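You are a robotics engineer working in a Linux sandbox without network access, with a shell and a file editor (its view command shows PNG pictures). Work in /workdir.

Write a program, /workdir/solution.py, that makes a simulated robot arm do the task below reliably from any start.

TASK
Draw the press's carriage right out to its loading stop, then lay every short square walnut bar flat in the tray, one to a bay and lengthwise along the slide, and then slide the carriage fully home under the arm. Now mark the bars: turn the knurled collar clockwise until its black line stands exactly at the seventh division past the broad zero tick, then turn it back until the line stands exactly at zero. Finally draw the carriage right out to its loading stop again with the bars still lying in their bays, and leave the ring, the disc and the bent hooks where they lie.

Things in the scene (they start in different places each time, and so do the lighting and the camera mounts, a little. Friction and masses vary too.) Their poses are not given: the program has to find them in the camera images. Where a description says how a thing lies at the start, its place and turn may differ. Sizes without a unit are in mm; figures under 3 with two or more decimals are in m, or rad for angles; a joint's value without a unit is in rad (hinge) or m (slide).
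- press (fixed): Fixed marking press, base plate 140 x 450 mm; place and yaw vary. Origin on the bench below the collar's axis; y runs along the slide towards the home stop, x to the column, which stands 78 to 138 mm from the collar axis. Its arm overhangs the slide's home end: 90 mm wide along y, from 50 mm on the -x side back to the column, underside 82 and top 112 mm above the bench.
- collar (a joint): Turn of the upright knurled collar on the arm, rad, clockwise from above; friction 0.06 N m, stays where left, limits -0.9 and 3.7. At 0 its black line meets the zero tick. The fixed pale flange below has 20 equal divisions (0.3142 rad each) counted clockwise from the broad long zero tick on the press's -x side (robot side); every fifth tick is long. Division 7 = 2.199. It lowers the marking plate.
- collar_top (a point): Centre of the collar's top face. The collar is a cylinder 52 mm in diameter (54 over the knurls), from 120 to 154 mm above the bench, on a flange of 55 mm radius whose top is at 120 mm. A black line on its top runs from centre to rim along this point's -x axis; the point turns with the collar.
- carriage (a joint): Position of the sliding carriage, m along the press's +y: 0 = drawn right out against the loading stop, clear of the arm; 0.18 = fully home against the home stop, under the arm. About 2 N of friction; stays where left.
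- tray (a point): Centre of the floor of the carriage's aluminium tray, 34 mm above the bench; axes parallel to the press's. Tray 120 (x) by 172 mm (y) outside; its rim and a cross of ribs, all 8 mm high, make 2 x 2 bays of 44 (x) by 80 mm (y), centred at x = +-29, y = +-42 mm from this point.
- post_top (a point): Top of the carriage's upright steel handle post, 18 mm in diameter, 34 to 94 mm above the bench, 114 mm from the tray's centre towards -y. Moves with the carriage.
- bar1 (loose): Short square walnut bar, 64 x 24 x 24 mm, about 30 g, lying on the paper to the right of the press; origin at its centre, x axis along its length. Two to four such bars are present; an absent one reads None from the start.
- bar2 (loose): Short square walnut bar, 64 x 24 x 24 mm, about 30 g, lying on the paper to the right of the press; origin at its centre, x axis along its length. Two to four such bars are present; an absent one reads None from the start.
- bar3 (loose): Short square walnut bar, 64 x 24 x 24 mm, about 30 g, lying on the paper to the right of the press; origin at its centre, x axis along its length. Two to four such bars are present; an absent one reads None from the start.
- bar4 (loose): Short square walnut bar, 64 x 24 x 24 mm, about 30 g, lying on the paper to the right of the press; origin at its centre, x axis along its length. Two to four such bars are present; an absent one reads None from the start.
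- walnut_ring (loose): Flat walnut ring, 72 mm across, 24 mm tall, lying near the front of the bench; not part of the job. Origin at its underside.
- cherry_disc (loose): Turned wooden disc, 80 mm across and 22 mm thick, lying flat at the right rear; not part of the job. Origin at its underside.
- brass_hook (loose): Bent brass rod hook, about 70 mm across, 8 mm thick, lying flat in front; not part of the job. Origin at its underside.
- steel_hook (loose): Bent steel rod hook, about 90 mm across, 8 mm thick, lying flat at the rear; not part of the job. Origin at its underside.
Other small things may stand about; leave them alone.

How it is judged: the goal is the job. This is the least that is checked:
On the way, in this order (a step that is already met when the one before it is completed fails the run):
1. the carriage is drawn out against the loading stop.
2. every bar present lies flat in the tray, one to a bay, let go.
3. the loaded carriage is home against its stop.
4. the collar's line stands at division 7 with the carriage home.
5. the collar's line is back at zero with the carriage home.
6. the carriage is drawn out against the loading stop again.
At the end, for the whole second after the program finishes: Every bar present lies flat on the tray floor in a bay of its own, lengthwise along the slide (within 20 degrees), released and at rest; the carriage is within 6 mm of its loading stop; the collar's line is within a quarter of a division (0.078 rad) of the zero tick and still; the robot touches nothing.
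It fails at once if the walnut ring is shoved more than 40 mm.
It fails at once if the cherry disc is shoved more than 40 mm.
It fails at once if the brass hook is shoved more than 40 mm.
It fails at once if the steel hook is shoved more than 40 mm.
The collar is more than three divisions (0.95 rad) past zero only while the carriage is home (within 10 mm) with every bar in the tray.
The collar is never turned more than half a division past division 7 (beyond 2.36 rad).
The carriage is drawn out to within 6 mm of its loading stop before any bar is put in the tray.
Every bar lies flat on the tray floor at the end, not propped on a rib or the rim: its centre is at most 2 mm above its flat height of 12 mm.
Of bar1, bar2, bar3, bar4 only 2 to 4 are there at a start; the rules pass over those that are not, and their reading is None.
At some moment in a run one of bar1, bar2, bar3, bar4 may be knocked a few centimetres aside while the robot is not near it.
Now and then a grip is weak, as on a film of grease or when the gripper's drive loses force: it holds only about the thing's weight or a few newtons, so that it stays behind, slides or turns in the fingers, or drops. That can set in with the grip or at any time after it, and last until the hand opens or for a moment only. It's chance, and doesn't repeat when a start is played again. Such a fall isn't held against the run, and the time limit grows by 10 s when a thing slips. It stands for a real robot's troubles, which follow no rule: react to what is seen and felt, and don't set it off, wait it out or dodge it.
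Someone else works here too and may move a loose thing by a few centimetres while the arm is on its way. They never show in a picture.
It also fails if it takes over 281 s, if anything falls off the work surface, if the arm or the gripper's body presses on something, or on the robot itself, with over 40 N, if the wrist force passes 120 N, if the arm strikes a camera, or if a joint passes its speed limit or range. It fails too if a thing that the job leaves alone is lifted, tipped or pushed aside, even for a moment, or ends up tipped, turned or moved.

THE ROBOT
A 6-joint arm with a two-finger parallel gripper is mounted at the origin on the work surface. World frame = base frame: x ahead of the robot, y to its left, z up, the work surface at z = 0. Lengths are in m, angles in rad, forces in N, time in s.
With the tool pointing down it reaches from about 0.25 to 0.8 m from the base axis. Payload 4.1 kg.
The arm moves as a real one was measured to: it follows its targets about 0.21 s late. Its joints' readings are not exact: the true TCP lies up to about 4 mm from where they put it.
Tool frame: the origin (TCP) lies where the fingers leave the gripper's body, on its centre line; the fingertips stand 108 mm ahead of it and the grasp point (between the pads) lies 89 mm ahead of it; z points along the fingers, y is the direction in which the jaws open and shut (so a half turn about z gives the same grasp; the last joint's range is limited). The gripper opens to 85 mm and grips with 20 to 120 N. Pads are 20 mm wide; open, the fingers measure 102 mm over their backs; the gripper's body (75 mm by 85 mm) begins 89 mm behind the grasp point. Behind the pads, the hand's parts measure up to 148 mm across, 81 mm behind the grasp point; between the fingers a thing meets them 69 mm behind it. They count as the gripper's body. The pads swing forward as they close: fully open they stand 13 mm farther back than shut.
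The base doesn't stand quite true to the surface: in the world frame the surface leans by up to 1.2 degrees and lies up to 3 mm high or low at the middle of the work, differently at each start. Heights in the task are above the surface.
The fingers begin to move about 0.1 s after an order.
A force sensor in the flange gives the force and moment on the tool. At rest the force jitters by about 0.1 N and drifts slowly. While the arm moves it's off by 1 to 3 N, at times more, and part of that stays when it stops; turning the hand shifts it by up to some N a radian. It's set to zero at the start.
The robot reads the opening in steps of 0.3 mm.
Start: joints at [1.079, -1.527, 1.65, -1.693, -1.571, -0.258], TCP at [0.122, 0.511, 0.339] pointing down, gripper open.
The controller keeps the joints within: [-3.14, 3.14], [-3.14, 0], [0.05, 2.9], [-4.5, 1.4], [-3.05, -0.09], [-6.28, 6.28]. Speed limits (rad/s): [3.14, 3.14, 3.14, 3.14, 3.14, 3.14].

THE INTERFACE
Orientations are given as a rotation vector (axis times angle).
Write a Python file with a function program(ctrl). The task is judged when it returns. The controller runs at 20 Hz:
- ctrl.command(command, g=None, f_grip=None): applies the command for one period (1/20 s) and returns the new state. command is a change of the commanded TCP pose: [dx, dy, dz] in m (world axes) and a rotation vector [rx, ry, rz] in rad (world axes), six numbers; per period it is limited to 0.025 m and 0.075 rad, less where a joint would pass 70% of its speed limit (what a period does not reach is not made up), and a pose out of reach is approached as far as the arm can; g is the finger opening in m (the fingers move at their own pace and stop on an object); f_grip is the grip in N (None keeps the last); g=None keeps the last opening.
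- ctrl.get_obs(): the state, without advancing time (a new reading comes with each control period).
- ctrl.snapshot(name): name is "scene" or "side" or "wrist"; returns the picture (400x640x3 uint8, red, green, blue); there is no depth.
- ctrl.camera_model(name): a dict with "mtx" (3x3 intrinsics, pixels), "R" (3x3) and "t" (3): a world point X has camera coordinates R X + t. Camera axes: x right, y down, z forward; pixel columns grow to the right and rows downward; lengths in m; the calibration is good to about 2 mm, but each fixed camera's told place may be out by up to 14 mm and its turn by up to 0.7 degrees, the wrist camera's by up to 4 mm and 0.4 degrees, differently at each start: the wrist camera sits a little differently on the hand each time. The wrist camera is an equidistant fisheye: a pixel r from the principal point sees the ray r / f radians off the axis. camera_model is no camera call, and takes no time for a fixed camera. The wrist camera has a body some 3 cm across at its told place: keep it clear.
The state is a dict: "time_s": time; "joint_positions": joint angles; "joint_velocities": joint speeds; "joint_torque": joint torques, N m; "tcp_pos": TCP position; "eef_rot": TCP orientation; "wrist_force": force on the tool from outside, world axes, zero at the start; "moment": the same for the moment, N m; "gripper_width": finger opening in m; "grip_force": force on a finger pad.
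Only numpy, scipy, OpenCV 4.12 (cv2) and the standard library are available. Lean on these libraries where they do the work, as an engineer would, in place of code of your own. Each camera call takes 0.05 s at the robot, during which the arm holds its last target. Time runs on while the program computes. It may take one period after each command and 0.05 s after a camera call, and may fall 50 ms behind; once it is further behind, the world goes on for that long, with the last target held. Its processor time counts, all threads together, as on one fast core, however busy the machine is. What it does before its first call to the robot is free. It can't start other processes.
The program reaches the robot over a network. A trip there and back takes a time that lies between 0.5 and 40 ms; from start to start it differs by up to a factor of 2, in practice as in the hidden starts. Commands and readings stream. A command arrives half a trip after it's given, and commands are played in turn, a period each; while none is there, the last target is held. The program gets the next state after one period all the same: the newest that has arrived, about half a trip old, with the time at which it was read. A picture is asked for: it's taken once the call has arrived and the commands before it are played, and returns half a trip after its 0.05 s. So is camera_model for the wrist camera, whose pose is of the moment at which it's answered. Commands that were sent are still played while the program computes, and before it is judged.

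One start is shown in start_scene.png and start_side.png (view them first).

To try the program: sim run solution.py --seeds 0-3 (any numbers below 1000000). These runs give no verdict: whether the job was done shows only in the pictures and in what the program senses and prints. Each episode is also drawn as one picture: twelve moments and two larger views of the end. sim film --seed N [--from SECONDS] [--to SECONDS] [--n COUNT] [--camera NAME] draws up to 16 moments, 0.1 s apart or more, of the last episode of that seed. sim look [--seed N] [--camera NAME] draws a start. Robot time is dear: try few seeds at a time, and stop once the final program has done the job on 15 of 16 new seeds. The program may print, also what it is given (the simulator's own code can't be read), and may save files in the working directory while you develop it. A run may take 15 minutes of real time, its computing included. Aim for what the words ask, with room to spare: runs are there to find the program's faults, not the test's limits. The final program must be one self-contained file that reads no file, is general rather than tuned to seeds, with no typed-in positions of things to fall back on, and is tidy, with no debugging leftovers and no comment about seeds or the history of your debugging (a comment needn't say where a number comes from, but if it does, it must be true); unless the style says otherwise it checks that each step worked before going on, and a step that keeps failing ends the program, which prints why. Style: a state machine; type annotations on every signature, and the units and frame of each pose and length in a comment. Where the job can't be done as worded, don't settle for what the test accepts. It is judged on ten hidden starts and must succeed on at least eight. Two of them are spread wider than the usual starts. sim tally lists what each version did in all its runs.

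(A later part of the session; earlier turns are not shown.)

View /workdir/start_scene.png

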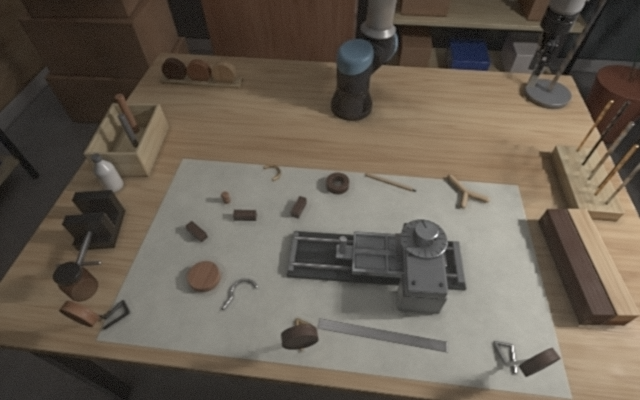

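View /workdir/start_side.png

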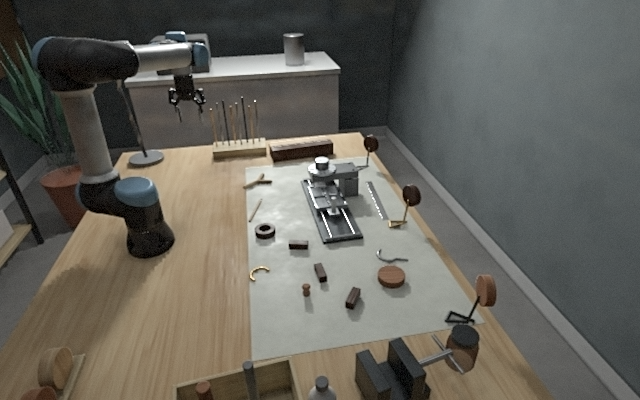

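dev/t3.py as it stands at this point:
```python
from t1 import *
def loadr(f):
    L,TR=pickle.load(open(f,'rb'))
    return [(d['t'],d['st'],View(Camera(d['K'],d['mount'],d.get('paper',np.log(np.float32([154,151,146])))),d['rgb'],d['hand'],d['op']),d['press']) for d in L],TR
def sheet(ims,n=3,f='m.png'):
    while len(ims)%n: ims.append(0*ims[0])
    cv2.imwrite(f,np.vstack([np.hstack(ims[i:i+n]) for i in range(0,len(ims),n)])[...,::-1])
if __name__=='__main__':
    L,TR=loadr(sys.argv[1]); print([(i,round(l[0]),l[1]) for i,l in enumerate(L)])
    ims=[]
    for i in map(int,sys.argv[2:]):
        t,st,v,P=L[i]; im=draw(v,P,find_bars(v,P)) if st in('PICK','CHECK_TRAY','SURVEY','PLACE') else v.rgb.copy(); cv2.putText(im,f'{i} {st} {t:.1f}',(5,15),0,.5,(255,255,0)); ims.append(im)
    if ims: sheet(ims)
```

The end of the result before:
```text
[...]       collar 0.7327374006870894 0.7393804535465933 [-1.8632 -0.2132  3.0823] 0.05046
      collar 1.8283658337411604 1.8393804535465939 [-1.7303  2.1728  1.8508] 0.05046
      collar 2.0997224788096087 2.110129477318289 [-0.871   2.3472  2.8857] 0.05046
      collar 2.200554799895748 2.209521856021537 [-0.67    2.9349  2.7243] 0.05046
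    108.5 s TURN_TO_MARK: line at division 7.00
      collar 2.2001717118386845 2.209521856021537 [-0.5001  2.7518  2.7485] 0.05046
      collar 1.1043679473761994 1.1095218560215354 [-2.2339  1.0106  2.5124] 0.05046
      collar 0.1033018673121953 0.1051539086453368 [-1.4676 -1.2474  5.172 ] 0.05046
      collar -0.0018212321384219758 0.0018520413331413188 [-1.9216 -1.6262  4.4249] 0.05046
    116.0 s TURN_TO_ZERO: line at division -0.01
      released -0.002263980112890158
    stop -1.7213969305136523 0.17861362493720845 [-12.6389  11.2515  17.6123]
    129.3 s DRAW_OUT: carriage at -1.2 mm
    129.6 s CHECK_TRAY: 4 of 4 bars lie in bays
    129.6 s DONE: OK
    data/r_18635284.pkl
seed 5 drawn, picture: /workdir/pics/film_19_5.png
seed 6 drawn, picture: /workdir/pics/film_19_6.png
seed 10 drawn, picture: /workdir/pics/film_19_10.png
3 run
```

```bash
cd /workdir; cat > dev/t4.py <<'E'
from t3 import *
L,TR=loadr(sys.argv[1]); ims=[]
for i in map(int,sys.argv[2:]):
    t,st,v,P=L[i]; print(np.exp(v.camera.paper)-8)
    g=lambda a:np.repeat(np.clip(a,0,255).astype('u1')[...,None],3,2)
    ims+=[v.rgb,draw(v,P,find_bars(v,P)),np.stack([np.clip(v.tones[k]*700+60,0,255) for k in (1,2,2)],-1).astype('u1')]
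    n,lab,stt,ce=cv2.connectedComponentsWithStats(cv2.erode((v.tones[1]>.04).astype('u1')*v.clear,square(5)))
    for k in range(1,n):
        if stt[k,4]>100: print(' ',ce[k].round(),stt[k,4],[np.percentile(a[lab==k],[5,50,95]).round(3) for a in (*v.tones,v.tones[2]/(v.tones[1]+1e-9))])
sheet(ims)
E
python3 dev/t4.py data/r_18653819.pkl 3 7 8 14
```

View /workdir/m.png

```text
[-7. -7. -7.]
  [319. 140.] 103099 [array([-1.492, -0.081,  0.051]), array([0.042, 0.046, 0.282]), array([0.043, 0.047, 0.234]), array([0.752, 1.019, 1.418])]
  [447. 183.] 151 [array([-0.013,  0.011,  0.058]), array([0.041, 0.042, 0.043]), array([0.041, 0.042, 0.044]), array([0.962, 1.02 , 1.064])]
  [516. 191.] 148 [array([0.059, 0.067, 0.077]), array([0.04 , 0.042, 0.043]), array([0.041, 0.043, 0.044]), array([0.968, 1.029, 1.084])]
  [485. 267.] 2725 [array([-0.618, -0.248,  0.105]), array([0.041, 0.043, 0.048]), array([0.041, 0.044, 0.049]), array([0.904, 1.031, 1.119])]
[160.0475 152.5869 145.402 ]
  [ 95. 142.] 49213 [array([-0.661, -0.274, -0.2  ]), array([0.083, 0.108, 0.132]), array([0.154, 0.174, 0.196]), array([1.445, 1.618, 1.89 ])]
  [576. 146.] 7967 [array([-1.414, -0.544, -0.175]), array([0.092, 0.157, 0.269]), array([0.083, 0.173, 0.258]), array([0.522, 0.953, 1.54 ])]
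  [376. 171.] 670 [array([-1.163, -0.997, -0.942]), array([0.157, 0.187, 0.202]), array([0.091, 0.113, 0.127]), array([0.551, 0.608, 0.659])]
  [332. 168.] 190 [array([-0.734, -0.565, -0.389]), array([0.144, 0.183, 0.201]), array([0.12 , 0.163, 0.183]), array([0.818, 0.895, 0.928])]
  [235. 227.] 498 [array([-1.163, -1.078, -0.805]), array([0.139, 0.199, 0.226]), array([0.075, 0.115, 0.139]), array([0.516, 0.574, 0.647])]
[160.0475 152.5869 145.402 ]
  [ 92. 136.] 52019 [array([-0.49 , -0.253, -0.184]), array([0.082, 0.105, 0.137]), array([0.154, 0.17 , 0.199]), array([1.41 , 1.624, 1.889])]
  [435. 228.] 25839 [array([-0.954, -0.237, -0.149]), array([0.079, 0.101, 0.201]), array([0.135, 0.166, 0.198]), array([0.804, 1.647, 1.898])]
  [369.  25.] 708 [array([-1.836, -0.852, -0.753]), array([0.128, 0.147, 0.3  ]), array([0.067, 0.084, 0.172]), array([0.496, 0.563, 0.644])]
  [324.  19.] 204 [array([-1.063, -0.54 , -0.463]), array([0.147, 0.174, 0.205]), array([0.114, 0.147, 0.164]), array([0.709, 0.842, 0.892])]
  [221.  86.] 661 [array([-1.411, -1.017, -0.929]), array([0.153, 0.178, 0.234]), array([0.075, 0.099, 0.124]), array([0.45 , 0.549, 0.632])]
[160.0475 152.5869 145.402 ]
  [ 46. 130.] 25561 [array([-0.634, -0.333, -0.257]), array([0.098, 0.121, 0.165]), array([0.15 , 0.183, 0.212]), array([1.342, 1.526, 1.707])]
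  [592. 167.] 6307 [array([-1.07 , -0.421, -0.158]), array([0.096, 0.139, 0.222]), array([0.134, 0.166, 0.2  ]), array([0.77 , 1.355, 1.562])]
  [261.  86.] 484 [array([-0.969, -0.586, -0.426]), array([0.143, 0.187, 0.201]), array([0.12 , 0.163, 0.175]), array([0.801, 0.868, 0.926])]
  [321. 116.] 1683 [array([-1.206, -1.021, -0.91 ]), array([0.149, 0.178, 0.201]), array([0.085, 0.107, 0.125]), array([0.541, 0.603, 0.683])]
```

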